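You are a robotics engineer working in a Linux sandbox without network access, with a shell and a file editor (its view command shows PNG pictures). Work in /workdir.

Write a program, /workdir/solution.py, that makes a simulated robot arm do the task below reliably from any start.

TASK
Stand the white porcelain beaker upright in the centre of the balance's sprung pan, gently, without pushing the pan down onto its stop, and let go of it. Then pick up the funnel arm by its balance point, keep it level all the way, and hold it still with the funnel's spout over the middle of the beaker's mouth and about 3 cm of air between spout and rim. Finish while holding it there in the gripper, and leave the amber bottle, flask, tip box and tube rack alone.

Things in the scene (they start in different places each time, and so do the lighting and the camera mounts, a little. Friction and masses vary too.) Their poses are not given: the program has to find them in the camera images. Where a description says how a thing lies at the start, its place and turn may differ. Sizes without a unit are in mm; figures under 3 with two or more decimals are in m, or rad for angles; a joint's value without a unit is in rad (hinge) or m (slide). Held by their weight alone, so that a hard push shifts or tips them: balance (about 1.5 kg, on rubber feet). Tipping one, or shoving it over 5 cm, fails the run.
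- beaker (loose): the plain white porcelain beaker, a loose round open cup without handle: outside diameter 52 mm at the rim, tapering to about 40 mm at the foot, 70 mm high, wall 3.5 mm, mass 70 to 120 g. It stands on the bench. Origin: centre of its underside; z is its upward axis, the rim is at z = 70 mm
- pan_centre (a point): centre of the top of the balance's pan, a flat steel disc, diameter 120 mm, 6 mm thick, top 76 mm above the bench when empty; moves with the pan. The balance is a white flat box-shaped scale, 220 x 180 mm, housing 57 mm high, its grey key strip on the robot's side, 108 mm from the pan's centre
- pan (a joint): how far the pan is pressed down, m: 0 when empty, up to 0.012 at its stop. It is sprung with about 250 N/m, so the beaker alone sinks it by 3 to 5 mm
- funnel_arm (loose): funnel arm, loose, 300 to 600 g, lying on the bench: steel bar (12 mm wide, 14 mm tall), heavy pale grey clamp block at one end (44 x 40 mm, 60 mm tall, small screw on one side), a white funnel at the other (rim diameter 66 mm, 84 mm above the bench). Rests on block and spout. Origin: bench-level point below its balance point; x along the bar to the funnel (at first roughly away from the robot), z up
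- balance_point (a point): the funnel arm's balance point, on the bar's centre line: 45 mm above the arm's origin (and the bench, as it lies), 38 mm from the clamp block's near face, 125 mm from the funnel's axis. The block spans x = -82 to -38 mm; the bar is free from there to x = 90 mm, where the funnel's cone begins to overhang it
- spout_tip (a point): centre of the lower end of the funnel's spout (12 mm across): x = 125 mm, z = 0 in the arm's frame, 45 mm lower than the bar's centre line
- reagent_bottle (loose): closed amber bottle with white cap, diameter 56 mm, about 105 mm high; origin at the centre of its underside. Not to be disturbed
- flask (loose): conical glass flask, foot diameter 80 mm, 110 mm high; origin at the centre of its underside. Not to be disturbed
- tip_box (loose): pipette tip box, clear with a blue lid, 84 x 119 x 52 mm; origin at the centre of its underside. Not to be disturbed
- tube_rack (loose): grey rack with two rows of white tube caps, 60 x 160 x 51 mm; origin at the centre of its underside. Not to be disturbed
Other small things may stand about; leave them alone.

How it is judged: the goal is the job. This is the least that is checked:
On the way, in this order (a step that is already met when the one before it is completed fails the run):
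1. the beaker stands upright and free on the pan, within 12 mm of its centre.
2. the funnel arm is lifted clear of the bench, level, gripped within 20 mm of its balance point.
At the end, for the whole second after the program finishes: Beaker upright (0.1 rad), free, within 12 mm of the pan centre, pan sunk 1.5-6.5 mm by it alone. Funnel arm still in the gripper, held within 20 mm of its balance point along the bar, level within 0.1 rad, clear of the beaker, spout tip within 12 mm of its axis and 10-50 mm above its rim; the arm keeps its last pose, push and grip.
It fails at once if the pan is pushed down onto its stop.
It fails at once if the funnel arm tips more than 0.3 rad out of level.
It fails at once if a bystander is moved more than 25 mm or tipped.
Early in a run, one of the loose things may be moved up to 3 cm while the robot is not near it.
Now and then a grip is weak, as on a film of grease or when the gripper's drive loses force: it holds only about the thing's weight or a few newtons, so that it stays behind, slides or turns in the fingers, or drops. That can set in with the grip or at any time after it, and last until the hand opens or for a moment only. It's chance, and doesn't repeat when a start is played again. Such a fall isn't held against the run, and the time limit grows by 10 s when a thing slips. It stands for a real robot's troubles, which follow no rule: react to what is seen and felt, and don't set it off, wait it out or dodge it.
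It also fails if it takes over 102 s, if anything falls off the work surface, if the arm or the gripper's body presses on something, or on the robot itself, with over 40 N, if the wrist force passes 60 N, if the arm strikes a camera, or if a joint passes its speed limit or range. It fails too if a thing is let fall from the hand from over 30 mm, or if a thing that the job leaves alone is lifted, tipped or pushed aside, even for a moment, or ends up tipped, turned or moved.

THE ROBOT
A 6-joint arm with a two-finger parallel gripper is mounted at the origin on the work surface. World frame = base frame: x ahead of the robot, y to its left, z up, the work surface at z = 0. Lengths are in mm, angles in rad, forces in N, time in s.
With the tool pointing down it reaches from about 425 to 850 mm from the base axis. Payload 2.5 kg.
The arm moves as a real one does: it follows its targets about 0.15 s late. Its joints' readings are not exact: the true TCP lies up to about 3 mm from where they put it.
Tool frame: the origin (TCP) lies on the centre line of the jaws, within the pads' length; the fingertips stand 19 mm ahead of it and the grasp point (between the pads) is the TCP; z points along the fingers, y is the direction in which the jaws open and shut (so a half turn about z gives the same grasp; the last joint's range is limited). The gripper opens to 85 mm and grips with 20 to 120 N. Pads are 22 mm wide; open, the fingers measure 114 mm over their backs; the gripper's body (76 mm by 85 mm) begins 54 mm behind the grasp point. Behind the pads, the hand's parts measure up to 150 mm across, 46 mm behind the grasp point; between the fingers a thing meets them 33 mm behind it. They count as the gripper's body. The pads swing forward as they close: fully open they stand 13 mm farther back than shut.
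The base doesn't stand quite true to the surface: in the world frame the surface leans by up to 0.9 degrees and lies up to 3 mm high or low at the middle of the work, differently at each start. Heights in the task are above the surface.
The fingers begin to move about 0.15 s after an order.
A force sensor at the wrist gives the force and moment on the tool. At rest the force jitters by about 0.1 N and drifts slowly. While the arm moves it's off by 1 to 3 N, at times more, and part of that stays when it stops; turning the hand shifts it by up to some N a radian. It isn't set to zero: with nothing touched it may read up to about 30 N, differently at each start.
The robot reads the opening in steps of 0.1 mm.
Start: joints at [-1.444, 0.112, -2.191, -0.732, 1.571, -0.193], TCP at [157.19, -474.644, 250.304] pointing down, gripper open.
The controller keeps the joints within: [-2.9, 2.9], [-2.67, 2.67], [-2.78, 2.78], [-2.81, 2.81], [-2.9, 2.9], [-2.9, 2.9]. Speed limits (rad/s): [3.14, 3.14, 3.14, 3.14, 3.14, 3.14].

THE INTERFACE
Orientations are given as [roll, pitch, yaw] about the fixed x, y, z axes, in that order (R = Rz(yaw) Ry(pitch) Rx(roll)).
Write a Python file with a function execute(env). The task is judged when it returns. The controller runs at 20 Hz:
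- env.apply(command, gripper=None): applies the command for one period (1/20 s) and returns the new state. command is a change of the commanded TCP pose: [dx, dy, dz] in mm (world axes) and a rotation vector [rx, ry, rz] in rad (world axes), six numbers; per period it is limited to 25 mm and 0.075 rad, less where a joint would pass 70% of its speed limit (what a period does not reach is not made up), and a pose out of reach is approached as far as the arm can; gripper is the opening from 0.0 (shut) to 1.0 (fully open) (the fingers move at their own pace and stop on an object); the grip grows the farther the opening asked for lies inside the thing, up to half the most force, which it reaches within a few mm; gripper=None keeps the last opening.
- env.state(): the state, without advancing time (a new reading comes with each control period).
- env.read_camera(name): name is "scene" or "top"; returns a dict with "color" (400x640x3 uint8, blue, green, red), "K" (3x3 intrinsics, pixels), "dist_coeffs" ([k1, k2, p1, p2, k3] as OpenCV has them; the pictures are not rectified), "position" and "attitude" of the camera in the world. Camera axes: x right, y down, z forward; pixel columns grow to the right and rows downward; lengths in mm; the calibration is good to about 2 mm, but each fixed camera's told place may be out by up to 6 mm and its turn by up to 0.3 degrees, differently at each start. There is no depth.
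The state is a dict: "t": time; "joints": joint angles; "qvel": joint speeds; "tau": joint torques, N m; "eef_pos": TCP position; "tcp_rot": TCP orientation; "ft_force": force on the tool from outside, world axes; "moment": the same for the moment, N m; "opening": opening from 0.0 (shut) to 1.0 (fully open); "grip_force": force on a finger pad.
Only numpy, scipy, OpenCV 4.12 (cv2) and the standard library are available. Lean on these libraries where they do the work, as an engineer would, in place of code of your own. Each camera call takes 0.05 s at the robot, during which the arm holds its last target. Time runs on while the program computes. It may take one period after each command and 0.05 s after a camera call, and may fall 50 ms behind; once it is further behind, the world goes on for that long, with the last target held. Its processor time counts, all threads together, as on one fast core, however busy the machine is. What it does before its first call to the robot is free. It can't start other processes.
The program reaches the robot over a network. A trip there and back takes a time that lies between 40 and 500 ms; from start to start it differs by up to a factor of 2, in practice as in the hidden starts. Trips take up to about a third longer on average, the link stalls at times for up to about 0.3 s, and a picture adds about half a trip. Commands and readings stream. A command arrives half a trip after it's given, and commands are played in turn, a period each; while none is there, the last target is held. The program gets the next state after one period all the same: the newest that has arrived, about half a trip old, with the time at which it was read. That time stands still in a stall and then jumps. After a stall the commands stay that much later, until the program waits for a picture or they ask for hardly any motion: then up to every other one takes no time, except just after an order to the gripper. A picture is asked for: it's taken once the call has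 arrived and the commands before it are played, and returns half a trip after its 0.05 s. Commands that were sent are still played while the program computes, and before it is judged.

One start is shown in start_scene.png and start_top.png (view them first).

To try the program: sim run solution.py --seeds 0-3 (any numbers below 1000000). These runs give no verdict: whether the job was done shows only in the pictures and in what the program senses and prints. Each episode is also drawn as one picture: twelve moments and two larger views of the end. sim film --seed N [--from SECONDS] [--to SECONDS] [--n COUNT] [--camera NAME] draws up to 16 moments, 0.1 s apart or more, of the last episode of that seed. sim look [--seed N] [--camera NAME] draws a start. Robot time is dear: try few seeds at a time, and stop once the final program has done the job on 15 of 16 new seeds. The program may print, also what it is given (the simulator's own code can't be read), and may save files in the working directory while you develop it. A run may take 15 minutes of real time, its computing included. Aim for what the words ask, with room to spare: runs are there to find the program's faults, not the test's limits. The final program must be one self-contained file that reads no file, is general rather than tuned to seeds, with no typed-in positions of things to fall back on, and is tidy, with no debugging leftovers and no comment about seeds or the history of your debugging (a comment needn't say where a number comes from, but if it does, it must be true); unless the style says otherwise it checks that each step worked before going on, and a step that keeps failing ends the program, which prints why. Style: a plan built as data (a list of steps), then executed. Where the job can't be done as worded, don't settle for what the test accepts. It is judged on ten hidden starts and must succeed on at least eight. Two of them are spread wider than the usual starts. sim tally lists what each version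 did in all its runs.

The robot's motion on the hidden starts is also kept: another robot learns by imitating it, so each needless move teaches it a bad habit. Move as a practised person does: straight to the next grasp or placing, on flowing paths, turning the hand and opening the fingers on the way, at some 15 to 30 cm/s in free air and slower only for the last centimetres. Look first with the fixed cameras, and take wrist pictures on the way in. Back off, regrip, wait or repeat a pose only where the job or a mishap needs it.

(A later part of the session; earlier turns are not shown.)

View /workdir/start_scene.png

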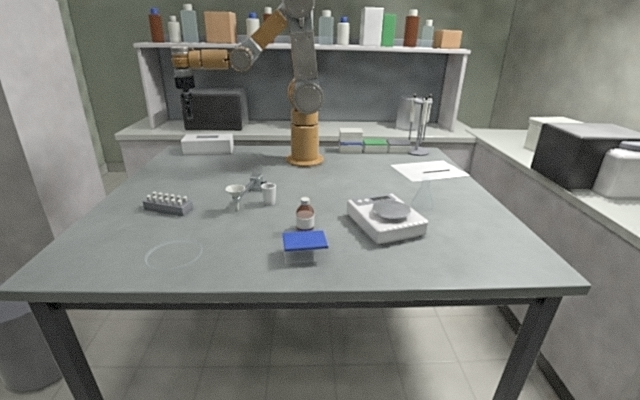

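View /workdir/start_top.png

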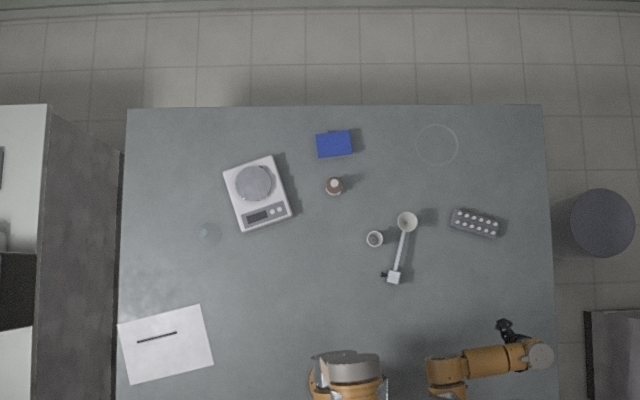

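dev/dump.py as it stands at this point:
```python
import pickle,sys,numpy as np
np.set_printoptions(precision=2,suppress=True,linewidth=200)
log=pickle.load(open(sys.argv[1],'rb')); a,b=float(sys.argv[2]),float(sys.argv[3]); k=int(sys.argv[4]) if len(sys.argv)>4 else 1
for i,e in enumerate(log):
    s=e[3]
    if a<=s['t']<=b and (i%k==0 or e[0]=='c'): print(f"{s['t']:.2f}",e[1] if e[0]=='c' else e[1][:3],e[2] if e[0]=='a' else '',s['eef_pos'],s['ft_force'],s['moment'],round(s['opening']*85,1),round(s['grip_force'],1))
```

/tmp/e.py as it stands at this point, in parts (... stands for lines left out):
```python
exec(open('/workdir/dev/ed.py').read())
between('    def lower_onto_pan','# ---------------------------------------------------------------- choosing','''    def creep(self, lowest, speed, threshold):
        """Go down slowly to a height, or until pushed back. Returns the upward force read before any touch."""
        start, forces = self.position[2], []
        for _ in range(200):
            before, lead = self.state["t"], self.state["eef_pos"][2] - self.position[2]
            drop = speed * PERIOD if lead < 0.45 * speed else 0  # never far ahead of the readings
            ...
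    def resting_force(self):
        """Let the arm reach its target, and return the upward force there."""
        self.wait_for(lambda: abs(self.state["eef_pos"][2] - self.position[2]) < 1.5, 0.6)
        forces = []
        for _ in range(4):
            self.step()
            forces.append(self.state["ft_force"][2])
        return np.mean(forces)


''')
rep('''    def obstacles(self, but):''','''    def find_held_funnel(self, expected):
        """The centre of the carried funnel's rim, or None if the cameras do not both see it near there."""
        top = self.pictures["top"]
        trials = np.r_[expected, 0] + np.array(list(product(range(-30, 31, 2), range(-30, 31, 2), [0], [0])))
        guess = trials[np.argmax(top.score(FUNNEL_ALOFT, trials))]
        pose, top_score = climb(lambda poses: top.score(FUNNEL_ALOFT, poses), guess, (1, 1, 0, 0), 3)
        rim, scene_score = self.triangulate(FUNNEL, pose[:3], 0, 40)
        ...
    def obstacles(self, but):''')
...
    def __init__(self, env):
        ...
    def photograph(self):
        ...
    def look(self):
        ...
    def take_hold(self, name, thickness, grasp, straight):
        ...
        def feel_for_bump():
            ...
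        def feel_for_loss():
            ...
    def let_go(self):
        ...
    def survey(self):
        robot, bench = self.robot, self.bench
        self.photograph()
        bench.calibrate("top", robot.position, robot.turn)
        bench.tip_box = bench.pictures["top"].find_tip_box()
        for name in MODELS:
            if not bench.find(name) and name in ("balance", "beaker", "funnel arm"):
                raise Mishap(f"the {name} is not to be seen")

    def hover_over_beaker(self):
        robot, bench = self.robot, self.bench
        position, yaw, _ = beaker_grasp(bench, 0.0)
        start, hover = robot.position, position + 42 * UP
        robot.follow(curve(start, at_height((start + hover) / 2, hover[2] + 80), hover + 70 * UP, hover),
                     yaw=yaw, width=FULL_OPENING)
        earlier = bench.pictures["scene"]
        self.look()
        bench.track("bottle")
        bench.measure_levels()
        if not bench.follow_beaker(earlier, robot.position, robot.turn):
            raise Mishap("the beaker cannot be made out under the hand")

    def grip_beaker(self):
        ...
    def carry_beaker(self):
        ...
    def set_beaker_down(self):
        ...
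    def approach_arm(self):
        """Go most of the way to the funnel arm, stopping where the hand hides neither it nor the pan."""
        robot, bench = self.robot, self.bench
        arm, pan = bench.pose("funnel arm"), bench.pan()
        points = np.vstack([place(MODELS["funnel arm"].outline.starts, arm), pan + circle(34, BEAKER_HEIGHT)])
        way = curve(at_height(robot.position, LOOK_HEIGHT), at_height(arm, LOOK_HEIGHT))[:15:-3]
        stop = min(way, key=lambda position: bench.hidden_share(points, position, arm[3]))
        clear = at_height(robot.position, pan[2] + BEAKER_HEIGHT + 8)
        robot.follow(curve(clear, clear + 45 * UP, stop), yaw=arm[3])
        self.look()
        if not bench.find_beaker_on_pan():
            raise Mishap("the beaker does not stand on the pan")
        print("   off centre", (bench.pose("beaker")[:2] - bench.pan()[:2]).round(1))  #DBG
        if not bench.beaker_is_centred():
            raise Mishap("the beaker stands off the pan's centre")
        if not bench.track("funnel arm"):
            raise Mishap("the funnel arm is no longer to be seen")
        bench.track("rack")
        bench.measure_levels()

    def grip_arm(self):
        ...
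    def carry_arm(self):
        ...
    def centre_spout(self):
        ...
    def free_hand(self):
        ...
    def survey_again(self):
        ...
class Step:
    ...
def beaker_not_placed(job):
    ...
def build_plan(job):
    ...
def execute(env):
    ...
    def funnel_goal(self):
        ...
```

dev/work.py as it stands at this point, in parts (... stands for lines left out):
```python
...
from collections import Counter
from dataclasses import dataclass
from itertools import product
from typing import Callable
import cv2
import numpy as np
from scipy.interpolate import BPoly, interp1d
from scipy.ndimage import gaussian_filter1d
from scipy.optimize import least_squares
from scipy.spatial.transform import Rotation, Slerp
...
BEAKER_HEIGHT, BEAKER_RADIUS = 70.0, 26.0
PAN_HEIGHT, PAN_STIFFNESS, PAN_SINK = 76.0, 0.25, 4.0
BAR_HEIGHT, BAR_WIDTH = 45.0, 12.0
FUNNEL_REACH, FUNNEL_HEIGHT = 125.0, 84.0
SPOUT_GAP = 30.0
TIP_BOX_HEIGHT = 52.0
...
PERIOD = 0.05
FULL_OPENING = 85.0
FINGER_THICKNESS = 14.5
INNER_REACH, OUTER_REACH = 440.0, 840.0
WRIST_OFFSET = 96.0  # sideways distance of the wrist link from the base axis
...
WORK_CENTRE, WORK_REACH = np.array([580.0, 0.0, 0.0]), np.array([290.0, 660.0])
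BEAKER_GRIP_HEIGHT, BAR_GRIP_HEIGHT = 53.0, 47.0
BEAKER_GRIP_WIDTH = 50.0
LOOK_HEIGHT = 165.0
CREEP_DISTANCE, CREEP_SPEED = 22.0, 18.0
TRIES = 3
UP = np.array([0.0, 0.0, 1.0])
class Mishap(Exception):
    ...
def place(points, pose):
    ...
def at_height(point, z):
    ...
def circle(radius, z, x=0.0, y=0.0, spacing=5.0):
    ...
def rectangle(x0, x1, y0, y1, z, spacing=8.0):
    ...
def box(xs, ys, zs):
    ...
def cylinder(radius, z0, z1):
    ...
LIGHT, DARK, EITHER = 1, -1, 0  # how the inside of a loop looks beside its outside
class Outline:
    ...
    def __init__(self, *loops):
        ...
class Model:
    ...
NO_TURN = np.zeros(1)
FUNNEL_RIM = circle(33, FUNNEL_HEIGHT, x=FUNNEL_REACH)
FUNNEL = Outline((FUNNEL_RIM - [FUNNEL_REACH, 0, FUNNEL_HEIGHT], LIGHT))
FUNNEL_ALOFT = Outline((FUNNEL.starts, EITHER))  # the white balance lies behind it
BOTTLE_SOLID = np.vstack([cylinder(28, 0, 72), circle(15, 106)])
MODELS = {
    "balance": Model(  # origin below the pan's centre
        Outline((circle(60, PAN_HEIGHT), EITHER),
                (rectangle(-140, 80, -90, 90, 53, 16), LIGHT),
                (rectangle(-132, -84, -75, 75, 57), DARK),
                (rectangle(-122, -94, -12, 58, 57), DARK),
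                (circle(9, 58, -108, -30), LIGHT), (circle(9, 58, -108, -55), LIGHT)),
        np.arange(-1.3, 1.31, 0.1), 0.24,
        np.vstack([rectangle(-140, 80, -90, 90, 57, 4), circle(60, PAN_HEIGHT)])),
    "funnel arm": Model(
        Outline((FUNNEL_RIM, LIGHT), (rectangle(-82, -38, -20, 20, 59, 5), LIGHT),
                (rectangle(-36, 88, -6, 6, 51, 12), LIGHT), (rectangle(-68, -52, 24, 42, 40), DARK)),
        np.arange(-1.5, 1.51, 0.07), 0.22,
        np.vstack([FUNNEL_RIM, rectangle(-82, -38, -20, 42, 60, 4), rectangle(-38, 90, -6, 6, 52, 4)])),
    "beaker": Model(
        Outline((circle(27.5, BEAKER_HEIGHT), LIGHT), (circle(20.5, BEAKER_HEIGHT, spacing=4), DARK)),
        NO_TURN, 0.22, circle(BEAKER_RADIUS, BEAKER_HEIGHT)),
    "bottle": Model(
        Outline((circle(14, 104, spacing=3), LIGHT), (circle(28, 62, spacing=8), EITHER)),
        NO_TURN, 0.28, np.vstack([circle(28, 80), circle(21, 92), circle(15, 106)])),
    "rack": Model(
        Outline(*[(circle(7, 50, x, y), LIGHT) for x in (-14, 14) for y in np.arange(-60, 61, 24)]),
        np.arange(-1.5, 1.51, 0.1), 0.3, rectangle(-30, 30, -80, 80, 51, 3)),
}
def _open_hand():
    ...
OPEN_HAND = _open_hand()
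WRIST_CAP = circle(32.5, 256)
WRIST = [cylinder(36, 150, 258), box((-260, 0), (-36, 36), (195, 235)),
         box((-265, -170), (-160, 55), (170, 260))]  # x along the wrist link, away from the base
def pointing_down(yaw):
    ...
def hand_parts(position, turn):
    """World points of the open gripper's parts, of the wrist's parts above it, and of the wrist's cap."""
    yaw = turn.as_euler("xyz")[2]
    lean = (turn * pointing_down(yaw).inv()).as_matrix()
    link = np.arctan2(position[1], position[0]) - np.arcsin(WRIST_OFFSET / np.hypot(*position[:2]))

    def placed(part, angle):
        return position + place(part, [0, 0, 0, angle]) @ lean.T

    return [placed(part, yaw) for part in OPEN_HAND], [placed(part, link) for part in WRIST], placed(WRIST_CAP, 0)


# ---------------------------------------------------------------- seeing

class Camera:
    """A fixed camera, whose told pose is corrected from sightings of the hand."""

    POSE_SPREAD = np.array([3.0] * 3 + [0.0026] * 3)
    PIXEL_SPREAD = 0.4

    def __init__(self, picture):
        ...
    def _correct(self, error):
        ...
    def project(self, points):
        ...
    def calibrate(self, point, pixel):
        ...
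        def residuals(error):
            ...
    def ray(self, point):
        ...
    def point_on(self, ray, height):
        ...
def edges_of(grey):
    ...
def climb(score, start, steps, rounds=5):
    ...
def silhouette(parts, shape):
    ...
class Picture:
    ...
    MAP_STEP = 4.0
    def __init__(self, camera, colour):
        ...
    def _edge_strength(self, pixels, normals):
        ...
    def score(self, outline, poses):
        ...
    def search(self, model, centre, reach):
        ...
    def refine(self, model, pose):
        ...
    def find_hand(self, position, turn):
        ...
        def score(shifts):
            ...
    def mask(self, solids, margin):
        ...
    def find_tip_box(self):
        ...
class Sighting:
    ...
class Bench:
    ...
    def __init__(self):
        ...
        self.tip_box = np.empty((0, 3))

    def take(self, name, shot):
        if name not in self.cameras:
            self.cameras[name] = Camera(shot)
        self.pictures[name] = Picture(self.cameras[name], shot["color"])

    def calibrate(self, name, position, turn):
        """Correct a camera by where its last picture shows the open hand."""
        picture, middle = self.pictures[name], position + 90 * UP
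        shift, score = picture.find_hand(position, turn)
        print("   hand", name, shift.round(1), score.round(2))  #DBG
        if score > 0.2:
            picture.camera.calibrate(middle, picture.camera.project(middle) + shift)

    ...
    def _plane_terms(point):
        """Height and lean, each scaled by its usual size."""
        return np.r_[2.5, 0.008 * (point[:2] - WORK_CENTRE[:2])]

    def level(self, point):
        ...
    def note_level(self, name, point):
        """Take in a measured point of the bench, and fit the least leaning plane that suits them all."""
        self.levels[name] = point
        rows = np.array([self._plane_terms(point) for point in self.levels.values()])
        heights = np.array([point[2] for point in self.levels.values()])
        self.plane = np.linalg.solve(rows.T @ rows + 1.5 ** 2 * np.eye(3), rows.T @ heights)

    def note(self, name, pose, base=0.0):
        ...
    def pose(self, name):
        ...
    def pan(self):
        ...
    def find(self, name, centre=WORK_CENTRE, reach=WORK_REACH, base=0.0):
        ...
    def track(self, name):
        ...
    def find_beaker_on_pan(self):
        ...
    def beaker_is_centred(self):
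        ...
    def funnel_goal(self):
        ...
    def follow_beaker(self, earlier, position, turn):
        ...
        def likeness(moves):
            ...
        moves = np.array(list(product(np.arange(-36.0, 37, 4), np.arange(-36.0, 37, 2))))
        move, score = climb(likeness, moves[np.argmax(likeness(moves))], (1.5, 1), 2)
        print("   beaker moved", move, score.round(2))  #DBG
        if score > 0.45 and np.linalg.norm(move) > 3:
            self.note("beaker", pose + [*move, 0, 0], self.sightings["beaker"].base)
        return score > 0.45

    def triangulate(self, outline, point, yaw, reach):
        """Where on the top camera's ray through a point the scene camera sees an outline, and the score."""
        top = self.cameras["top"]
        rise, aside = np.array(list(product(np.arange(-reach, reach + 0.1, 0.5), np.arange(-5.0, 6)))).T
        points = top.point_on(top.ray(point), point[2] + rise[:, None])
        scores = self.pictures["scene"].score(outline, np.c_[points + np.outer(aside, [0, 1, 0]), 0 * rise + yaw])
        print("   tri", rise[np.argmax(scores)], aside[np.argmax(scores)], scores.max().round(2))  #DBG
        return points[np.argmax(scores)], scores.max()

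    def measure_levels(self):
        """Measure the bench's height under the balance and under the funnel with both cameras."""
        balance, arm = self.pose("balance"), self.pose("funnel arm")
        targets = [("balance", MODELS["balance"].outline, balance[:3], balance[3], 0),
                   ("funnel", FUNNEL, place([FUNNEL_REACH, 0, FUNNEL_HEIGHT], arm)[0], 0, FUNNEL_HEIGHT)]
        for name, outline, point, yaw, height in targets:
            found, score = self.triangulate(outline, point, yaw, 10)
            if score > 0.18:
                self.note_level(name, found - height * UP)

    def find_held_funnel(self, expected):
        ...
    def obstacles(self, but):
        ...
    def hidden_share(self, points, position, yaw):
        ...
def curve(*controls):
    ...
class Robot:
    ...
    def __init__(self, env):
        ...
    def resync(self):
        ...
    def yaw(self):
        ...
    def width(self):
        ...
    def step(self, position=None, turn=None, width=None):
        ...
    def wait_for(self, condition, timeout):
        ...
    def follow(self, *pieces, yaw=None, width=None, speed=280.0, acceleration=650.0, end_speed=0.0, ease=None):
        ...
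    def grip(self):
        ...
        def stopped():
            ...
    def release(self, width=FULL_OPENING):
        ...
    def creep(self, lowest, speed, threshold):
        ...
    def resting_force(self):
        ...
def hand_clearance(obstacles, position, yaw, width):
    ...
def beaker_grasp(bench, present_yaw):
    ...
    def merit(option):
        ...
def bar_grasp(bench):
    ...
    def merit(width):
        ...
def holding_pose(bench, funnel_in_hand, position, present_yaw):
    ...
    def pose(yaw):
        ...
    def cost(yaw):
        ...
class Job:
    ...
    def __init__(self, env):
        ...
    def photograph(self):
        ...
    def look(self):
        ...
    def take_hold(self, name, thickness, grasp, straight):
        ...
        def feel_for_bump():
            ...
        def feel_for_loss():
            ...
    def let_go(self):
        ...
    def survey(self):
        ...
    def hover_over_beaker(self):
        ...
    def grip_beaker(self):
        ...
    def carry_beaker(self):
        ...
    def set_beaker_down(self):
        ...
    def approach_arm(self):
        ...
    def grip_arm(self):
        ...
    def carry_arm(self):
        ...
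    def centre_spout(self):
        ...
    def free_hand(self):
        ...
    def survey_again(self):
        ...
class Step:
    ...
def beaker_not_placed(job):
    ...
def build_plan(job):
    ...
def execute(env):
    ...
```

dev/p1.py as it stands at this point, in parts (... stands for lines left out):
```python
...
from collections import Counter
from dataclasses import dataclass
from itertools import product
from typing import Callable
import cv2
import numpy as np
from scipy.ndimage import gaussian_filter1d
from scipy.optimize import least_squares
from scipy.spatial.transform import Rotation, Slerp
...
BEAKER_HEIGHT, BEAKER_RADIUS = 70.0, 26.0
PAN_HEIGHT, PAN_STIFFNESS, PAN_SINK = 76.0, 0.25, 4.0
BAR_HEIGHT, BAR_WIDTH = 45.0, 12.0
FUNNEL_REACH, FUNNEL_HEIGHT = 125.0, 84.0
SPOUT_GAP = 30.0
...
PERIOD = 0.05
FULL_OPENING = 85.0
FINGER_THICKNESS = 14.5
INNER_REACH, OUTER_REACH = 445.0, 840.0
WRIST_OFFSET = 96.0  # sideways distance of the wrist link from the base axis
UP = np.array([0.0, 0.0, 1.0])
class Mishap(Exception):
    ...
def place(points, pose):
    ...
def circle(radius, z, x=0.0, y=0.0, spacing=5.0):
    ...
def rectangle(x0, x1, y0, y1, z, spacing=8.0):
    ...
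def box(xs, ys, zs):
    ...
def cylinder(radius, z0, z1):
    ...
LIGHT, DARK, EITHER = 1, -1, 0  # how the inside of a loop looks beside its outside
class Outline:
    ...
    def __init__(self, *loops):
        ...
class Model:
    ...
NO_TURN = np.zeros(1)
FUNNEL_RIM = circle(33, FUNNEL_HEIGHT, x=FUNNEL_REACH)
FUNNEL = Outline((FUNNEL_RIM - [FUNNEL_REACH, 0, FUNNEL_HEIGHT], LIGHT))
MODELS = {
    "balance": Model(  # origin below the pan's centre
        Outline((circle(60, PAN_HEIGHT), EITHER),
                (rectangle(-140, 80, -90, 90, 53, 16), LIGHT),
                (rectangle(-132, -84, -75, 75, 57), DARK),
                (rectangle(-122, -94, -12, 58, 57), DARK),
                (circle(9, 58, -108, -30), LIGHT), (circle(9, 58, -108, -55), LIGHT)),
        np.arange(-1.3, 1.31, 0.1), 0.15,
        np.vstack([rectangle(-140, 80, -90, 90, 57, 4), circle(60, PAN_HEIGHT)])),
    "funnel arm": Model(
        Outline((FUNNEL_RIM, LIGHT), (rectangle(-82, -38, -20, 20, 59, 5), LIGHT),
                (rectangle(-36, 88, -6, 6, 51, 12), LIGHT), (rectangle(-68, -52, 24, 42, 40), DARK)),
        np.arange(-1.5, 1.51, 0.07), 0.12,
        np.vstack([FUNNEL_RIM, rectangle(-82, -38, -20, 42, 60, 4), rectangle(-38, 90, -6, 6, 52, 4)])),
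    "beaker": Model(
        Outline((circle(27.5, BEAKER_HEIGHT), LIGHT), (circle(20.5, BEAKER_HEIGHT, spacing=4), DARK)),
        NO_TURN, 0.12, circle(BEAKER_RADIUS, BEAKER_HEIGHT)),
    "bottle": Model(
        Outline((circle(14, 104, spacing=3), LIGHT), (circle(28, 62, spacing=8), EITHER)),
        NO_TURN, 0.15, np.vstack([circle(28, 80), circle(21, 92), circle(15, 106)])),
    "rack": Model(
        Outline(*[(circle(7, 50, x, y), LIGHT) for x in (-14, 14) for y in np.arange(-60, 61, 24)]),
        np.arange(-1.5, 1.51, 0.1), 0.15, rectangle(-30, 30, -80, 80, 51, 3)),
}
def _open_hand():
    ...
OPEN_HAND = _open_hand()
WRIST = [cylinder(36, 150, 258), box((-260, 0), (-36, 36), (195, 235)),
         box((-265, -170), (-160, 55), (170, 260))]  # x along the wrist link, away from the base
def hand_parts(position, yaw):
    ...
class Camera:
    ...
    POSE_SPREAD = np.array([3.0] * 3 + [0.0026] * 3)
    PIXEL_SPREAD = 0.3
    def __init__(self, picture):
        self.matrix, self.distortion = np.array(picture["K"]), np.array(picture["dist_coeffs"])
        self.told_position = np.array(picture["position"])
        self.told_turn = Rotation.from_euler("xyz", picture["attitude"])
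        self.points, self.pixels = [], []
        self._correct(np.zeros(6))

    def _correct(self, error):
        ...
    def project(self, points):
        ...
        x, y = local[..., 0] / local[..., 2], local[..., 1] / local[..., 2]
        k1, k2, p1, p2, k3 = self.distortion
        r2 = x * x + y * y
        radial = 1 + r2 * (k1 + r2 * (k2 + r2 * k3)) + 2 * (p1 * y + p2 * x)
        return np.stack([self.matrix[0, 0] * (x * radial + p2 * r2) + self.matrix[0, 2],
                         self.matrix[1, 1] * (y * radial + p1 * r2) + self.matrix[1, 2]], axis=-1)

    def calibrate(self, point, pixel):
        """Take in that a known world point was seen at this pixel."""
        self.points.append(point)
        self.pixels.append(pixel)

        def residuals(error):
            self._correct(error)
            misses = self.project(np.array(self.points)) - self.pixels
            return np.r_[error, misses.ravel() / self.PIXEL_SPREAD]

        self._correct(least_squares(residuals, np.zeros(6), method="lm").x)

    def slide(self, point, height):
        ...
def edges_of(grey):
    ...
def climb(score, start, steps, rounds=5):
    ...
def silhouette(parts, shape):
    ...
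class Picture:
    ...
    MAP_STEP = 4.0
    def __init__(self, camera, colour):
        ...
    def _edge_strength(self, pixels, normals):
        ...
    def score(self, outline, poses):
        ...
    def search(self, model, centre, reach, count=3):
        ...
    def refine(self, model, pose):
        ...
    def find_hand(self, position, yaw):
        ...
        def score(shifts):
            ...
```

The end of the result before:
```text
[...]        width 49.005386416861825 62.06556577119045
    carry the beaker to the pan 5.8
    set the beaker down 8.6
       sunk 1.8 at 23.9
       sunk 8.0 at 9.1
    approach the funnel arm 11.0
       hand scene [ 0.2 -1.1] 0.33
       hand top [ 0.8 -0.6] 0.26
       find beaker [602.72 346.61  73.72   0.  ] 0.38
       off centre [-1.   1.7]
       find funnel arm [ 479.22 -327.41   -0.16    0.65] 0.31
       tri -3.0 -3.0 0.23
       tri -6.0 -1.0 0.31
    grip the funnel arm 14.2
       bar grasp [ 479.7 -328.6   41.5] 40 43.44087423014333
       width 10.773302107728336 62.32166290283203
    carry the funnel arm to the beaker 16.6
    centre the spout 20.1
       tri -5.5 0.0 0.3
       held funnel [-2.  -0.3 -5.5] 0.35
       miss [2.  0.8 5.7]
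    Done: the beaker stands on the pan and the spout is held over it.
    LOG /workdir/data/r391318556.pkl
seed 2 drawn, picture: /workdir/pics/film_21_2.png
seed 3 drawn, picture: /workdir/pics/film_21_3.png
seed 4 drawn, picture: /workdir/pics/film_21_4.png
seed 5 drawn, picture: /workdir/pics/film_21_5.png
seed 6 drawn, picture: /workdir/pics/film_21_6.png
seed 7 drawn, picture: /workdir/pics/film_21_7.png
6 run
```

```bash
cd /workdir; grep -A75 "^seed 2: ran" dev/runs.txt | grep -E "balance|survey|hover|approach"; python3 dev/dump.py data/r387261023.pkl 14.7 16.2 1;  python3 dev/dump.py data/r391318556.pkl 8.5 11 1; python3 dev/dump.py data/r372595534.pkl 8 10.2 1
```

View /workdir/pics/film_21_2.png

```text
    survey the bench 0.0
       find balance [671.   192.5    0.     0.09] 0.42
    hover over the beaker 0.4
    approach the funnel arm 10.6
    survey the bench again 16.0
       find balance [675.65 218.8   -3.23   0.08] 0.42
    hover over the beaker 18.5
    approach the funnel arm 26.2
14.74 [0. 0. 0.] None [ 584.14 -212.1    41.83] [-0.85 -1.06 -8.64] [ 0.13  0.06 -0.02] 37.6 0.0
14.78 [0. 0. 0.] None [ 584.45 -212.05   41.94] [-0.95 -0.94 -8.62] [ 0.12  0.05 -0.02] 31.7 0.0
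14.84 [0. 0. 0.] None [ 584.72 -211.86   42.03] [-0.9  -1.02 -8.73] [ 0.13  0.05 -0.02] 23.0 0.0
14.88 [0. 0. 0.] None [ 584.76 -211.71   41.96] [-0.92 -0.98 -8.78] [ 0.14  0.05 -0.02] 16.8 0.0
14.93 [0. 0. 0.] None [ 584.93 -211.7    42.11] [-0.43 -2.13 -9.05] [-0.07 -0.08 -0.02] 10.8 61.1
14.99 [0. 0. 0.] None [ 585.   -211.66   42.07] [-1.44 -1.52 -7.03] [ 0.1   0.2  -0.06] 10.8 61.6
15.03 [0.   0.   0.74] None [ 584.99 -211.65   42.06] [-1.63 -1.63 -5.49] [ 0.09  0.23 -0.06] 10.8 61.8
15.08 [0.   0.   1.47] None [ 585.   -211.65   42.03] [-2.15 -1.56 -5.03] [ 0.08  0.32 -0.06] 10.8 61.9
15.14 [0.   0.   2.73] None [ 585.04 -211.64   42.03] [-2.08 -1.68 -4.4 ] [0.05 0.33 0.01] 10.8 62.0
15.19 [0.   0.   3.84] None [ 585.04 -211.64   42.02] [-2.04 -2.02 -5.26] [-0.01  0.29  0.01] 10.9 56.9
15.24 [0.   0.   4.93] None [ 585.02 -211.6    41.94] [-1.66 -2.11 -5.58] [-0.04  0.21  0.  ] 11.3 33.7
15.28 [0.   0.   6.03] None [ 585.01 -211.55   41.97] [-1.19 -2.29 -5.98] [-0.1  0.1  0. ] 11.4 31.3
15.34 [0.   0.   7.13] None [ 584.3  -210.77   42.03] [ -0.5   -1.11 -11.2 ] [ 0.08 -0.02 -0.02] 11.4 30.5
15.38 [0.   0.   8.22] None [ 583.38 -209.99   42.76] [ -1.41  -0.43 -12.3 ] [ 0.16  0.07 -0.01] 11.4 29.8
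15.43 [0.   0.   9.32] None [ 583.1  -209.76   45.94] [ -1.31  -0.61 -11.77] [ 0.18  0.11 -0.02] 11.4 26.9
15.49 [ 0.    0.   10.42] None [ 583.64 -210.06   52.22] [ -1.63  -0.7  -10.68] [ 0.2   0.11 -0.01] 11.4 22.0
15.53 [ 0.    0.   11.28] None [ 584.08 -210.28   57.69] [ -1.38  -0.97 -11.64] [ 0.21  0.11 -0.02] 11.3 18.3
15.58 [ 0.    0.   11.35] None [ 584.42 -210.46   64.95] [ -1.12  -0.6  -10.84] [ 0.19  0.08 -0.02] 10.9 21.0
15.64 [ 0.    0.   11.35] None [ 584.6  -210.63   74.41] [-0.68 -1.06 -9.04] [ 0.14  0.05 -0.02] 3.7 0.0
15.68 [0. 0. 0.] 0.20798457087753133 [ 584.87 -210.81   82.24] [-0.49 -0.25 -8.16] [ 0.13  0.05 -0.02] 0.3 0.0
15.73 [0. 0. 0.] None [ 584.99 -210.81   92.24] [-0.31 -0.19 -8.21] [ 0.13  0.05 -0.02] 0.0 0.0
15.78 [0. 0. 0.] None [ 585.05 -210.85  102.99] [-0.91 -0.39 -7.84] [ 0.13  0.05 -0.02] 0.0 0.0
15.84 [0. 0. 0.] None [ 584.97 -210.85  115.94] [-1.45 -0.82 -7.71] [ 0.13  0.1  -0.02] 0.0 0.0
15.89 [0. 0. 0.] None [ 586.08 -211.16  125.68] [ 0.18 -0.6  -5.86] [ 0.14  0.03 -0.02] 0.0 0.0
15.94 [0. 0. 0.] None [ 586.49 -211.44  130.54] [ 0.33 -0.65 -6.09] [ 0.12  0.03 -0.01] 2.4 0.0
15.99 [0. 0. 0.] None [ 585.51 -211.08  130.68] [-1.01 -1.68 -7.99] [ 0.12  0.06 -0.02] 9.6 0.0
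16.03 [-0.01  0.    0.89] None [ 584.6  -210.48  129.48] [-0.85 -1.35 -8.82] [ 0.15  0.07 -0.02] 15.8 0.0
16.08 [-0.13  0.    2.26] None [ 584.12 -210.24  128.86] [-1.25 -0.71 -9.13] [ 0.14  0.08 -0.02] 17.6 0.0
16.13 [-0.58  0.    3.88] None [ 584.38 -210.45  129.31] [-0.87 -1.08 -8.41] [ 0.12  0.04 -0.02] 17.7 0.0
16.18 [-1.61 -0.    5.27] None [ 584.3  -210.35  129.2 ] [-0.96 -0.96 -8.46] [ 0.13  0.05 -0.01] 17.7 0.0
8.54 [-0.08  1.8  -2.66] None [604.89 307.87 168.33] [-1.36 -3.58 -0.51] [-0.03  0.01 -0.04] 48.7 61.9
8.59 [-0.01  0.33 -1.67] None [604.26 318.15 165.94] [ 0.11 -3.35  0.77] [-0.03 -0.01 -0.04] 48.7 61.9
8.63 [0. 0. 0.] None [603.83 325.48 163.84] [ 0.7  -4.36  0.12] [-0.02  0.01 -0.03] 48.7 61.9
8.69 [0. 0. 0.] None [603.61 333.63 160.79] [ 0.3  -4.26 -0.45] [ 0.   -0.01 -0.04] 48.7 61.9
8.74 [ 0.   0.  -0.9] None [603.39 338.22 157.75] [ 0.19 -4.37 -0.52] [-0.01 -0.   -0.04] 48.7 61.9
8.78 [ 0.   0.  -0.9] None [603.16 340.51 155.05] [-0.49 -5.21 -0.19] [-0.03 -0.   -0.04] 48.7 61.9
8.84 [ 0.   0.  -0.9] None [603.15 341.87 152.15] [-0.07 -4.94 -0.98] [-0.05  0.   -0.04] 48.7 61.9
8.89 [ 0.   0.  -0.9] None [603.54 342.15 151.26] [ 0.09 -5.13 -1.04] [-0.08  0.01 -0.04] 48.7 61.9
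8.94 [ 0.   0.  -0.9] None [604.3  342.37 151.6 ] [-0.22 -5.25 -0.07] [-0.1  -0.01 -0.04] 48.7 61.9
8.99 [ 0.   0.  -0.9] None [605.01 342.69 152.03] [ 0.27 -4.7   0.19] [-0.09 -0.02 -0.04] 48.7 61.9
9.03 [ 0.   0.  -0.9] None [605.26 342.83 151.75] [ 0.01 -4.85  0.26] [-0.08 -0.01 -0.04] 48.7 61.9
9.09 [ 0.   0.  -0.9] None [605.29 342.82 150.66] [ 0.05 -4.98 -0.45] [-0.09  0.   -0.04] 48.7 61.9
9.13 [0.   0.   5.14] None [605.37 342.8  149.84] [ 0.21 -5.24 -0.54] [-0.1  -0.   -0.04] 48.7 61.9
9.19 [0. 0. 0.] None [605.51 342.99 148.91] [ 0.29 -4.91 -0.36] [-0.09 -0.01 -0.03] 48.7 61.9
9.24 [0. 0. 0.] None [605.6  343.26 148.18] [ 0.06 -5.06 -0.41] [-0.08 -0.   -0.04] 48.7 61.9
9.29 [0. 0. 0.] None [605.62 343.46 147.35] [ 0.2  -5.06 -0.3 ] [-0.07 -0.02 -0.04] 48.7 61.9
9.34 [0. 0. 0.] None [605.24 343.34 146.64] [-0.21 -5.48 -1.09] [-0.12  0.03 -0.04] 48.7 61.9
9.39 [ 0.   0.  -0.9] None [605.21 343.4  147.26] [ 0.02 -4.83 -0.65] [-0.09 -0.02 -0.04] 48.7 61.9
9.44 [ 0.   0.  -0.9] None [605.22 343.49 148.54] [-0.2  -5.41 -0.09] [-0.09 -0.   -0.04] 48.7 61.9
9.49 [ 0.   0.  -0.9] None [605.15 343.54 149.32] [-0.1  -5.15  0.23] [-0.09  0.   -0.04] 48.7 61.9
9.54 [ 0.   0.  -0.9] None [604.99 343.49 149.51] [-0.05 -4.95 -0.17] [-0.09  0.   -0.04] 48.7 61.9
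9.59 [ 0.   0.  -0.9] None [604.96 343.5  149.55] [-0.09 -4.83 -0.14] [-0.08 -0.01 -0.04] 48.7 61.9
9.64 [ 0.   0.  -0.9] None [604.91 343.46 149.47] [-0.09 -4.89 -0.13] [-0.1   0.   -0.03] 48.7 61.9
9.69 [ 0.   0.  -0.9] None [604.92 343.48 149.43] [-0.19 -4.99 -0.16] [-0.09  0.   -0.04] 48.7 61.9
9.73 [ 0.   0.  -0.9] None [605.16 343.61 149.41] [-0.14 -5.16 -0.13] [-0.1   0.   -0.04] 48.7 61.9
9.78 [ 0.   0.  -0.9] None [605.43 343.69 148.91] [-0.   -4.81 -0.2 ] [-0.09 -0.01 -0.04] 48.7 61.9
9.84 [ 0.   0.  -0.9] None [605.39 343.61 147.61] [ 0.08 -4.94  0.01] [-0.09 -0.01 -0.04] 48.7 61.9
9.89 [ 0.   0.  -0.9] None [605.14 343.62 146.22] [ 0.31 -5.09 -0.18] [-0.09  0.01 -0.04] 48.7 61.9
9.94 [ 0.   0.  -0.9] None [604.99 343.57 144.97] [ 0.11 -5.4  -0.01] [-0.09 -0.   -0.04] 48.7 61.9
9.98 [ 0.   0.  -0.9] None [604.97 343.55 144.08] [ 0.36 -5.   -0.32] [-0.09 -0.   -0.04] 48.7 61.9
10.03 [ 0.   0.  -0.9] None [605.01 343.53 143.11] [-0.19 -4.89 -0.21] [-0.09 -0.   -0.04] 48.7 61.9
10.09 [ 0.   0.  -0.9] None [605.   343.58 142.04] [ 0.09 -5.1  -0.22] [-0.09  0.   -0.04] 48.7 61.9
10.14 [ 0.   0.  -0.9] None [605.   343.58 141.1 ] [-0.08 -4.97 -0.21] [-0.09 -0.01 -0.04] 48.7 61.9
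10.19 [ 0.   0.  -0.9] None [604.99 343.55 140.14] [-0.18 -5.09 -0.28] [-0.09 -0.01 -0.03] 48.7 61.9
10.23 [ 0.   0.  -0.9] None [604.98 343.55 139.37] [-0.09 -4.69  0.02] [-0.1   0.01 -0.04] 48.7 62.0
10.29 [ 0.   0.  -0.9] None [605.01 343.59 138.37] [-0.26 -4.69  0.27] [-0.1   0.01 -0.04] 48.7 62.0
10.33 [ 0.   0.  -0.9] None [605.08 343.6  137.71] [-0.27 -5.1   0.21] [-0.1   0.02 -0.05] 48.7 62.0
10.39 [ 0.   0.  -0.9] None [605.11 343.61 136.72] [-0.49 -5.46  1.03] [-0.12  0.03 -0.04] 48.7 62.0
10.44 [ 0.   0.  -0.9] None [605.13 343.63 135.85] [-0.17 -5.25  0.93] [-0.12  0.03 -0.04] 48.7 62.0
10.48 [0.   0.   4.99] None [605.15 343.64 135.13] [-0.22 -5.29  1.14] [-0.11  0.04 -0.04] 48.7 62.0
10.54 [0. 0. 0.] None [605.16 343.64 134.1 ] [-0.43 -5.28  1.93] [-0.11  0.06 -0.04] 48.7 62.0
10.59 [0. 0. 0.] None [605.18 343.66 133.24] [-0.23 -4.94  1.93] [-0.12  0.06 -0.05] 48.7 62.1
10.64 [0. 0. 0.] None [605.16 343.67 132.34] [-0.42 -4.89  2.44] [-0.11  0.04 -0.04] 48.7 62.1
10.69 [0. 0. 0.] None [604.9  343.49 131.72] [-0.23 -5.03  1.06] [-0.1  -0.04 -0.03] 48.7 62.1
10.74 [0. 0. 0.] 1.0 [604.97 343.52 132.48] [-0.01 -4.84  1.43] [-0.1  -0.03 -0.04] 48.7 62.1
10.79 [0. 0. 0.] None [604.96 343.52 133.59] [-0.11 -5.24  1.6 ] [-0.15 -0.02 -0.04] 48.7 62.0
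10.84 [0. 0. 0.] None [604.89 343.47 134.23] [-0.09 -5.03  1.54] [-0.12 -0.06 -0.04] 48.7 62.0
10.89 [0. 0. 0.] None [604.78 343.42 134.45] [ 0.05 -4.94  1.06] [-0.1  -0.07 -0.04] 48.7 62.0
10.94 [0. 0. 0.] None [604.7  343.42 134.58] [ 0.29 -5.09  0.98] [-0.11 -0.06 -0.04] 48.7 62.0
10.99 [0. 0. 0.] None [604.64 343.41 134.65] [ 0.12 -4.84  1.24] [-0.12 -0.02 -0.03] 49.3 30.2
8.00 [ 0.01  1.71 -2.78] None [518.3  296.22 157.84] [ 1.43 -7.2  -2.84] [-0.49 -0.06  0.11] 49.9 62.1
8.05 [ 0.   0.3 -1.7] None [518.23 306.08 155.27] [ 2.13 -6.91 -2.29] [-0.48 -0.05  0.11] 49.9 62.1
8.10 [0. 0. 0.] None [518.17 314.26 152.55] [ 0.42 -7.58 -1.9 ] [-0.47 -0.05  0.1 ] 49.9 62.1
8.15 [0. 0. 0.] None [518.06 320.52 149.43] [ 0.68 -8.11 -2.06] [-0.46 -0.06  0.1 ] 49.9 62.1
8.20 [ 0.   0.  -0.9] None [517.98 324.69 146.14] [ 0.23 -7.3  -2.71] [-0.48 -0.05  0.11] 49.9 62.1
8.25 [ 0.   0.  -0.9] None [518.12 326.99 143.4 ] [ 0.81 -6.94 -2.59] [-0.49 -0.06  0.11] 49.9 62.1
8.30 [ 0.   0.  -0.9] None [518.37 328.   141.76] [ 0.58 -7.76 -2.43] [-0.53 -0.05  0.11] 49.9 62.1
8.35 [ 0.   0.  -0.9] None [518.78 328.46 141.28] [ 0.61 -8.15 -2.43] [-0.54 -0.05  0.1 ] 49.9 62.1
8.40 [ 0.   0.  -0.9] None [519.47 328.88 141.57] [ 0.59 -8.21 -2.33] [-0.54 -0.06  0.11] 49.9 62.1
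8.45 [ 0.   0.  -0.9] None [520.   329.15 141.54] [ 0.82 -8.12 -1.82] [-0.55 -0.07  0.11] 49.9 62.1
8.49 [ 0.   0.  -0.9] None [520.15 329.26 141.04] [ 0.64 -8.16 -1.99] [-0.55 -0.06  0.1 ] 49.9 62.1
8.55 [ 0.   0.  -0.9] None [520.11 329.37 139.93] [ 0.73 -7.83 -2.17] [-0.54 -0.05  0.1 ] 49.9 62.1
8.60 [ 0.   0.  -0.9] None [520.2  329.49 139.06] [ 0.59 -7.69 -1.86] [-0.54 -0.05  0.1 ] 49.9 62.1
8.65 [ 0.   0.  -0.9] None [520.33 329.63 138.25] [ 0.83 -8.01 -2.07] [-0.55 -0.06  0.1 ] 49.9 62.1
8.70 [ 0.   0.  -0.9] None [520.38 329.82 137.4 ] [ 1.08 -8.48 -2.16] [-0.54 -0.04  0.11] 49.9 62.1
8.75 [ 0.   0.  -0.9] None [520.44 329.96 136.55] [ 1.01 -8.32 -1.94] [-0.55 -0.05  0.11] 49.9 62.1
8.80 [ 0.   0.  -0.9] None [520.54 330.09 135.73] [ 0.76 -7.93 -1.93] [-0.54 -0.04  0.1 ] 49.9 62.1
8.85 [ 0.   0.  -0.9] None [520.58 330.17 134.91] [ 0.62 -8.35 -1.76] [-0.55 -0.05  0.11] 49.9 62.1
8.90 [ 0.   0.  -0.9] None [520.46 330.16 133.87] [ 0.72 -8.21 -1.74] [-0.55 -0.05  0.1 ] 49.9 62.1
8.95 [ 0.   0.  -0.9] None [520.29 330.13 132.82] [ 0.47 -7.98 -1.76] [-0.55 -0.05  0.11] 49.9 62.1
9.00 [ 0.   0.  -0.9] None [520.19 330.12 131.81] [ 0.35 -8.47 -1.95] [-0.55 -0.05  0.11] 49.9 62.1
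9.04 [ 0.   0.  -0.9] None [520.13 330.12 131.01] [ 0.38 -8.06 -1.98] [-0.54 -0.04  0.11] 49.9 62.1
9.10 [ 0.   0.  -0.9] None [520.1  330.1  129.93] [-0.04 -8.32 -1.84] [-0.54 -0.05  0.1 ] 49.9 62.1
9.15 [ 0.   0.  -0.9] None [520.06 330.1  129.  ] [ 0.52 -8.21 -1.59] [-0.53 -0.05  0.1 ] 49.9 62.1
9.20 [ 0.   0.  -0.9] None [520.05 330.09 128.1 ] [ 0.51 -8.38 -1.89] [-0.53 -0.06  0.1 ] 49.9 62.1
9.25 [ 0.   0.  -0.9] None [520.06 330.11 127.21] [ 0.47 -8.31 -1.54] [-0.55 -0.04  0.1 ] 49.9 62.1
9.30 [ 0.   0.  -0.9] None [520.12 330.12 126.4 ] [ 0.49 -8.4  -1.26] [-0.54 -0.03  0.11] 49.9 62.1
9.34 [ 0.   0.  -0.9] None [520.13 330.14 125.69] [ 0.79 -7.92 -1.09] [-0.54 -0.03  0.1 ] 49.9 62.1
9.40 [ 0.   0.  -0.9] None [520.15 330.14 124.66] [ 0.51 -8.16 -1.22] [-0.55 -0.02  0.1 ] 49.9 62.1
9.45 [ 0.   0.  -0.9] None [520.16 330.16 123.8 ] [ 0.2  -8.25 -0.85] [-0.56 -0.02  0.11] 49.9 62.1
9.50 [0.   0.   4.62] None [520.17 330.17 122.92] [ 0.29 -8.69 -0.61] [-0.56 -0.02  0.12] 49.9 62.1
9.55 [0. 0. 0.] None [520.19 330.18 122.04] [ 0.38 -8.46 -0.48] [-0.56 -0.01  0.11] 49.9 62.1
9.60 [0. 0. 0.] None [520.19 330.18 121.15] [ 0.39 -8.74  0.26] [-0.55 -0.01  0.11] 49.9 62.1
9.65 [0. 0. 0.] None [520.11 330.19 120.27] [ 1.18 -8.07  0.24] [-0.43 -0.11  0.1 ] 49.9 62.2
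9.70 [0. 0. 0.] None [519.88 330.06 120.15] [ 0.6  -8.19 -0.58] [-0.5  -0.07  0.09] 49.9 62.2
9.75 [0. 0. 0.] 1.0 [520.   330.12 121.22] [ 0.75 -8.66 -0.41] [-0.56 -0.03  0.1 ] 49.9 62.2
9.80 [0. 0. 0.] None [519.99 330.13 122.14] [ 0.69 -8.67 -0.39] [-0.56 -0.05  0.1 ] 49.9 62.2
9.85 [0. 0. 0.] None [519.91 330.11 122.56] [ 0.75 -8.21 -0.6 ] [-0.51 -0.09  0.1 ] 49.9 62.2
9.90 [0. 0. 0.] None [519.87 330.09 122.79] [ 0.66 -7.89 -0.68] [-0.51 -0.08  0.1 ] 49.9 62.2
9.95 [0. 0. 0.] None [519.81 330.06 122.88] [ 0.75 -8.12 -0.82] [-0.51 -0.09  0.09] 49.9 62.2
10.00 [0. 0. 0.] None [519.74 329.97 122.85] [ 0.5  -8.43 -0.9 ] [-0.59 -0.07  0.1 ] 52.3 0.7
10.05 [0. 0. 0.] None [519.61 329.94 122.74] [ 0.49 -8.19 -1.36] [-0.55 -0.06  0.1 ] 59.3 0.0
10.09 [0.   0.   0.89] None [519.59 329.96 122.78] [ 0.51 -8.11 -1.42] [-0.55 -0.05  0.1 ] 65.3 0.0
10.15 [0.   0.   2.29] None [519.67 329.97 122.94] [ 0.66 -8.18 -1.37] [-0.55 -0.06  0.1 ] 73.3 0.0
10.20 [0.   0.   3.96] None [519.68 329.99 123.02] [ 0.63 -8.22 -1.63] [-0.55 -0.06  0.1 ] 79.9 0.0
```

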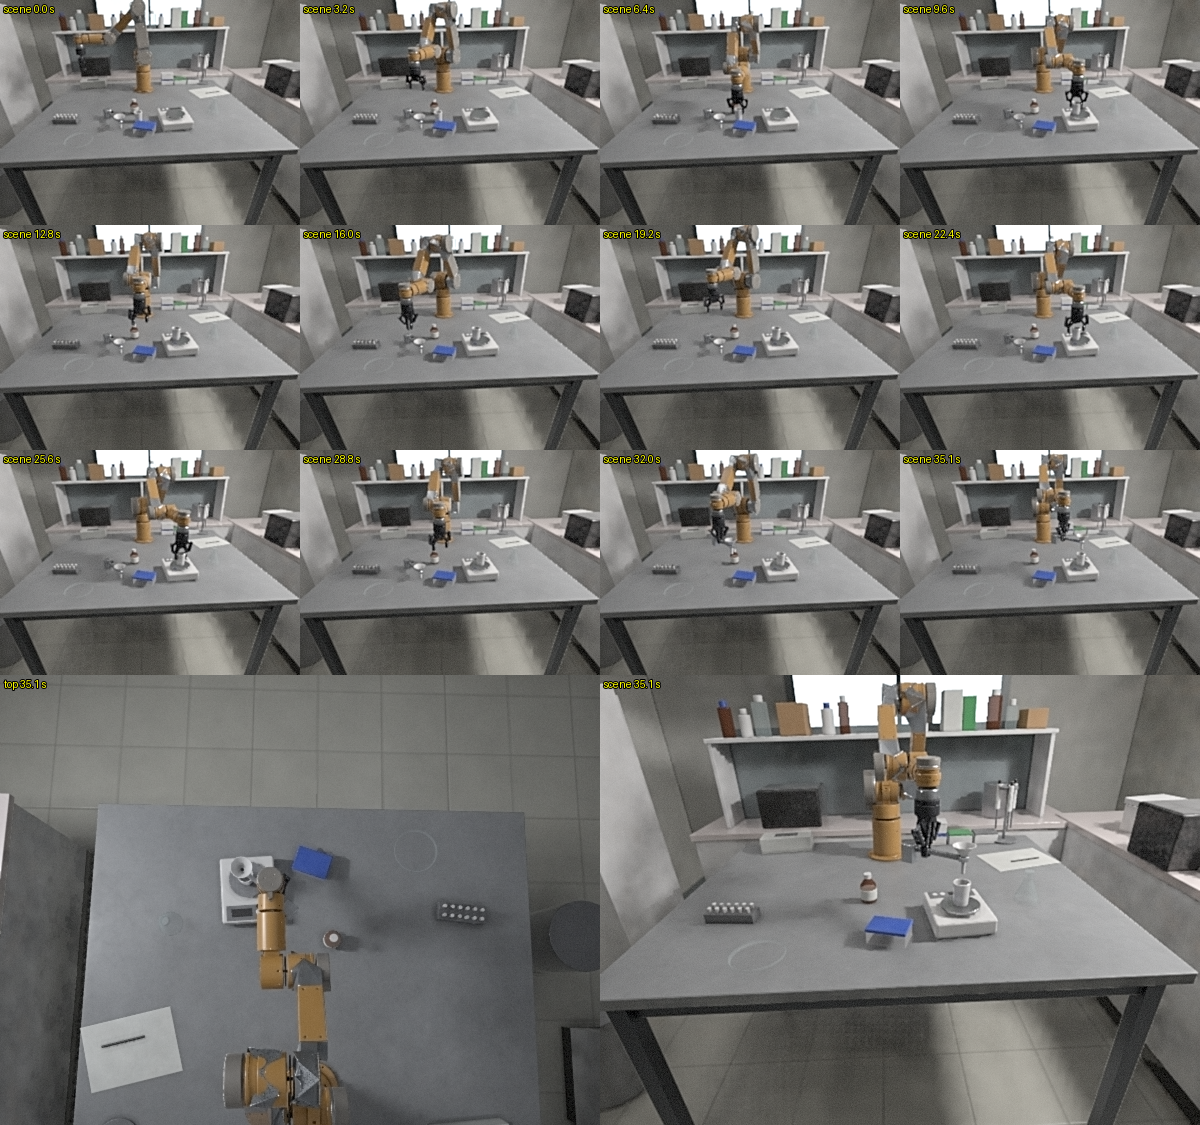

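```bash
cd /workdir; cat > /tmp/e.py <<'E'
exec(open('/workdir/dev/ed.py').read())
rep('''    PIXEL_SPREAD = 0.4
''','')
rep('self.points, self.pixels = [], []','self.points, self.pixels, self.spreads = [], [], []')
rep('''    def calibrate(self, point, pixel):
        """Take in that a known world point was seen at this pixel."""''','''    def calibrate(self, point, pixel, spread):
        """Take in that a known world point was seen at a pixel, give or take spread."""''')
rep('''        self.pixels.append(pixel)
''','''        self.pixels.append(pixel)
        self.spreads.append([spread])
''')
rep('misses.ravel() / self.PIXEL_SPREAD','(misses / self.spreads).ravel()')
rep('def calibrate(self, name, position, turn):','def calibrate(self, name, position, turn, spread=0.4):')
rep('project(middle) + shift)','project(middle) + shift, spread)')
rep('bench.calibrate("top", robot.position, robot.turn)','bench.calibrate("top", robot.position, robot.turn, spread=1.3)  # the hand is far from the work')
rep('np.r_[2.5, 0.008 *','np.r_[4.0, 0.01 *'); rep('1.5 ** 2 * np.eye(3)','np.eye(3)')
rep('def triangulate(self, outline, point, yaw, reach):','def triangulate(self, scene, outline, point, yaw, reach):')
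rep('''"""Where on the top camera's ray through a point the scene camera sees an outline''','''"""Where on the top camera's ray through a point a scene picture shows an outline''')
rep('self.pictures["scene"].score(outline','scene.score(outline')
rep('def measure_levels(self):','def measure_levels(self, scene):')
rep('self.triangulate(outline, point, yaw, 10)','self.triangulate(scene, outline, point, yaw, 14)')
rep('self.triangulate(FUNNEL, pose','self.triangulate(self.pictures["scene"], FUNNEL, pose')
rep('''        bench.track("bottle")
        bench.measure_levels()
''','''        bench.measure_levels(earlier)
        for name in ("balance", "bottle", "funnel arm"):
            bench.track(name)
''')
rep('''        self.look()
        if not bench.find_beaker_on_pan():''','''        self.look()
        if not bench.track("balance"):
            raise Mishap("the balance is no longer to be seen")
        if not bench.find_beaker_on_pan():''')
rep('bench.measure_levels()','bench.measure_levels(bench.pictures["scene"])')
save()
E
python3 /tmp/e.py; cat > dev/replay.py <<'E'
import sys,pickle,re,io,contextlib; sys.path.insert(0,'dev')
from work import *
np.set_printoptions(precision=1,suppress=True,linewidth=200)
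def looks(f):
    log=pickle.load(open(f,'rb')); C=[e for e in log if e[0]=='c']
    return log,[({a[1]:a[2],b[1]:b[2]},b[3]) for a,b in zip(C[::2],C[1::2])]
def runs():
    t=open('dev/runs.txt').read()
    return [(int(a),b) for a,b in re.findall(r'seed (\d+): ran.*?LOG (\S+)',t,re.S)]
def pose(s): return np.array(s['eef_pos']),Rotation.from_euler('xyz',s['tcp_rot'])
if __name__=='__main__':
  for seed,f in runs()[int(sys.argv[1]):]:
    log,L=looks(f); b=Bench(); print('== seed',seed)
    with contextlib.redirect_stdout(io.StringIO()):
        for n in L[0][0]: b.take(n,L[0][0][n])
        b.calibrate('top',*pose(L[0][1]),1.3)
        for n in MODELS: b.find(n)
        e=b.pictures['scene']
        for n in L[1][0]: b.take(n,L[1][0][n]); b.calibrate(n,*pose(L[1][1]))
    b.measure_levels(e); p0={n:b.pose(n) for n in MODELS}
    with contextlib.redirect_stdout(io.StringIO()): ok={n:b.track(n) for n in MODELS if n!='beaker'}
    print('  moved',{n:(b.pose(n)-p0[n])[:2] if ok[n] else None for n in ok})
    A=[x[3] for x in log if x[0]=='a']; i=[k for k,s in enumerate(A) if s['grip_force']>50][0]; j=i
    while A[j+1]['opening']*85<A[i+3]['opening']*85+.3 and j<len(A)-2: j+=1
    zg=A[i+2]['eef_pos'][2]; zr=A[j]['eef_pos'][2]; F=np.array([s['ft_force'][2] for s in A[j-26:j+1]])
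    sunk=(F[-5:-1].mean()-np.median(F[:8]))/.25
    print('  felt rise',round(zr+sunk-zg,1),'seen',round(b.pan()[2]-b.pose('beaker')[2],1),'grip min',min(s['grip_force'] for s in A[i+2:j-1]),'w',np.unique(np.round([s['opening']*85 for s in A[i+2:j]],1)))
    with contextlib.redirect_stdout(io.StringIO()):
        for n in L[2][0]: b.take(n,L[2][0][n]); b.calibrate(n,*pose(L[2][1]))
        p0={n:b.pose(n) for n in MODELS}; ok={n:b.track(n) for n in MODELS if n!='beaker'}; b.find_beaker_on_pan()
    print('  moved',{n:(b.pose(n)-p0[n])[:2] if ok[n] else None for n in ok},'off',(b.pose('beaker')[:3]-b.pan())[:2])
    b.measure_levels(b.pictures['scene'])
E
python3 dev/replay.py 1
```

```text
== seed 1
   tri -1.5 -3.0 0.26
   tri -3.0 -3.0 0.39
  moved {'balance': array([0., 0.]), 'funnel arm': array([-0.,  0.]), 'bottle': None, 'rack': array([-0.,  0.])}
  felt rise 76.0 seen 76.9 grip min 62.07140947692096 w [49.4]
  moved {'balance': array([0., 0.]), 'funnel arm': array([-0.,  0.]), 'bottle': array([-0.,  0.]), 'rack': array([-0.,  0.])} off [-0.3 -0. ]
   tri -1.5 -4.0 0.21
   tri -1.0 -2.0 0.38
== seed 2
   tri -2.0 0.0 0.28
   tri -6.0 2.0 0.46
  moved {'balance': array([ 9.5, 27. ]), 'funnel arm': array([0.2, 0. ]), 'bottle': array([-0.,  1.]), 'rack': array([ 0.2, -0.7])}
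  felt rise 79.1 seen 78.3 grip min 62.09867225959897 w [49.9]
  moved {'balance': array([0., 0.]), 'funnel arm': array([-0.,  0.]), 'bottle': array([-0.5, -0.5]), 'rack': array([-0. ,  0.3])} off [ -8.5 -26.2]
   tri 1.0 -1.0 0.24
   tri -1.0 1.0 0.46
== seed 3
   tri -7.0 -3.0 0.26
   tri -6.5 0.0 0.34
  moved {'balance': array([-0.2, -0.2]), 'funnel arm': None, 'bottle': None, 'rack': array([ 0. , -0.5])}
  felt rise 75.0 seen 75.7 grip min 62.0048078102991 w [49.1]
  moved {'balance': array([0. , 0.3]), 'funnel arm': array([ 0.3, -0. ]), 'bottle': None, 'rack': array([ 0., -0.])} off [0.8 1. ]
   tri 0.0 -1.0 0.21
   tri -0.5 0.0 0.34
== seed 4
   tri 0.5 0.0 0.26
   tri -1.0 -1.0 0.38
  moved {'balance': array([-0.3, -0. ]), 'funnel arm': array([-0.3,  0. ]), 'bottle': array([-0. ,  0.8]), 'rack': array([-0.3,  0. ])}
  felt rise 74.2 seen 76.8 grip min 62.14182024355978 w [49.9]
  moved {'balance': array([ 0., -1.]), 'funnel arm': array([-0.,  0.]), 'bottle': array([-0.5, -1. ]), 'rack': array([0.2, 0. ])} off [ 0.2 -0. ]
   tri -1.0 1.0 0.2
   tri -1.0 -1.0 0.38
== seed 5
   tri -1.5 -1.0 0.26
   tri -10.0 0.0 0.44
  moved {'balance': array([ 18.8, -13.7]), 'funnel arm': array([0.2, 0. ]), 'bottle': array([0.2, 0. ]), 'rack': array([-0.,  0.])}
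  felt rise 83.1 seen 81.0 grip min 62.03996679978445 w [49.9]
  moved {'balance': array([-0.2,  0. ]), 'funnel arm': array([-0. , -0.2]), 'bottle': array([-0.,  0.]), 'rack': array([-0.,  0.])} off [-16.3  13.2]
   tri 0.0 -2.0 0.21
   tri -1.0 -1.0 0.44
== seed 6
   tri 0.5 4.0 0.27
   tri -1.0 4.0 0.3
  moved {'balance': array([ 0. , -0.2]), 'funnel arm': array([-0.3,  0. ]), 'bottle': array([ 0. , -0.3]), 'rack': array([ 0.8, -1.8])}
  felt rise 77.3 seen 77.0 grip min 62.13787910761312 w [49.8]
  moved {'balance': array([-0.3,  0.5]), 'funnel arm': array([-0.2, -0.3]), 'bottle': array([-0.,  0.]), 'rack': array([-0.3,  0.3])} off [-3.  1.]
   tri 0.0 2.0 0.2
   tri -0.5 3.0 0.27
== seed 7
   tri 1.5 -1.0 0.27
   tri -4.5 0.0 0.33
  moved {'balance': array([-0., -0.]), 'funnel arm': array([22.7,  8. ]), 'bottle': array([-0.5,  0.3]), 'rack': array([ 0.2, -0.5])}
  felt rise 88.5 seen 80.7 grip min 62.01724293641746 w [48.7 49. ]
  moved {'balance': array([-0. ,  0.5]), 'funnel arm': array([-0.,  0.]), 'bottle': array([0.5, 0. ]), 'rack': array([-0.,  0.])} off [-0.8  1.2]
   tri -2.0 -4.0 0.23
   tri -2.0 -2.0 0.31
```

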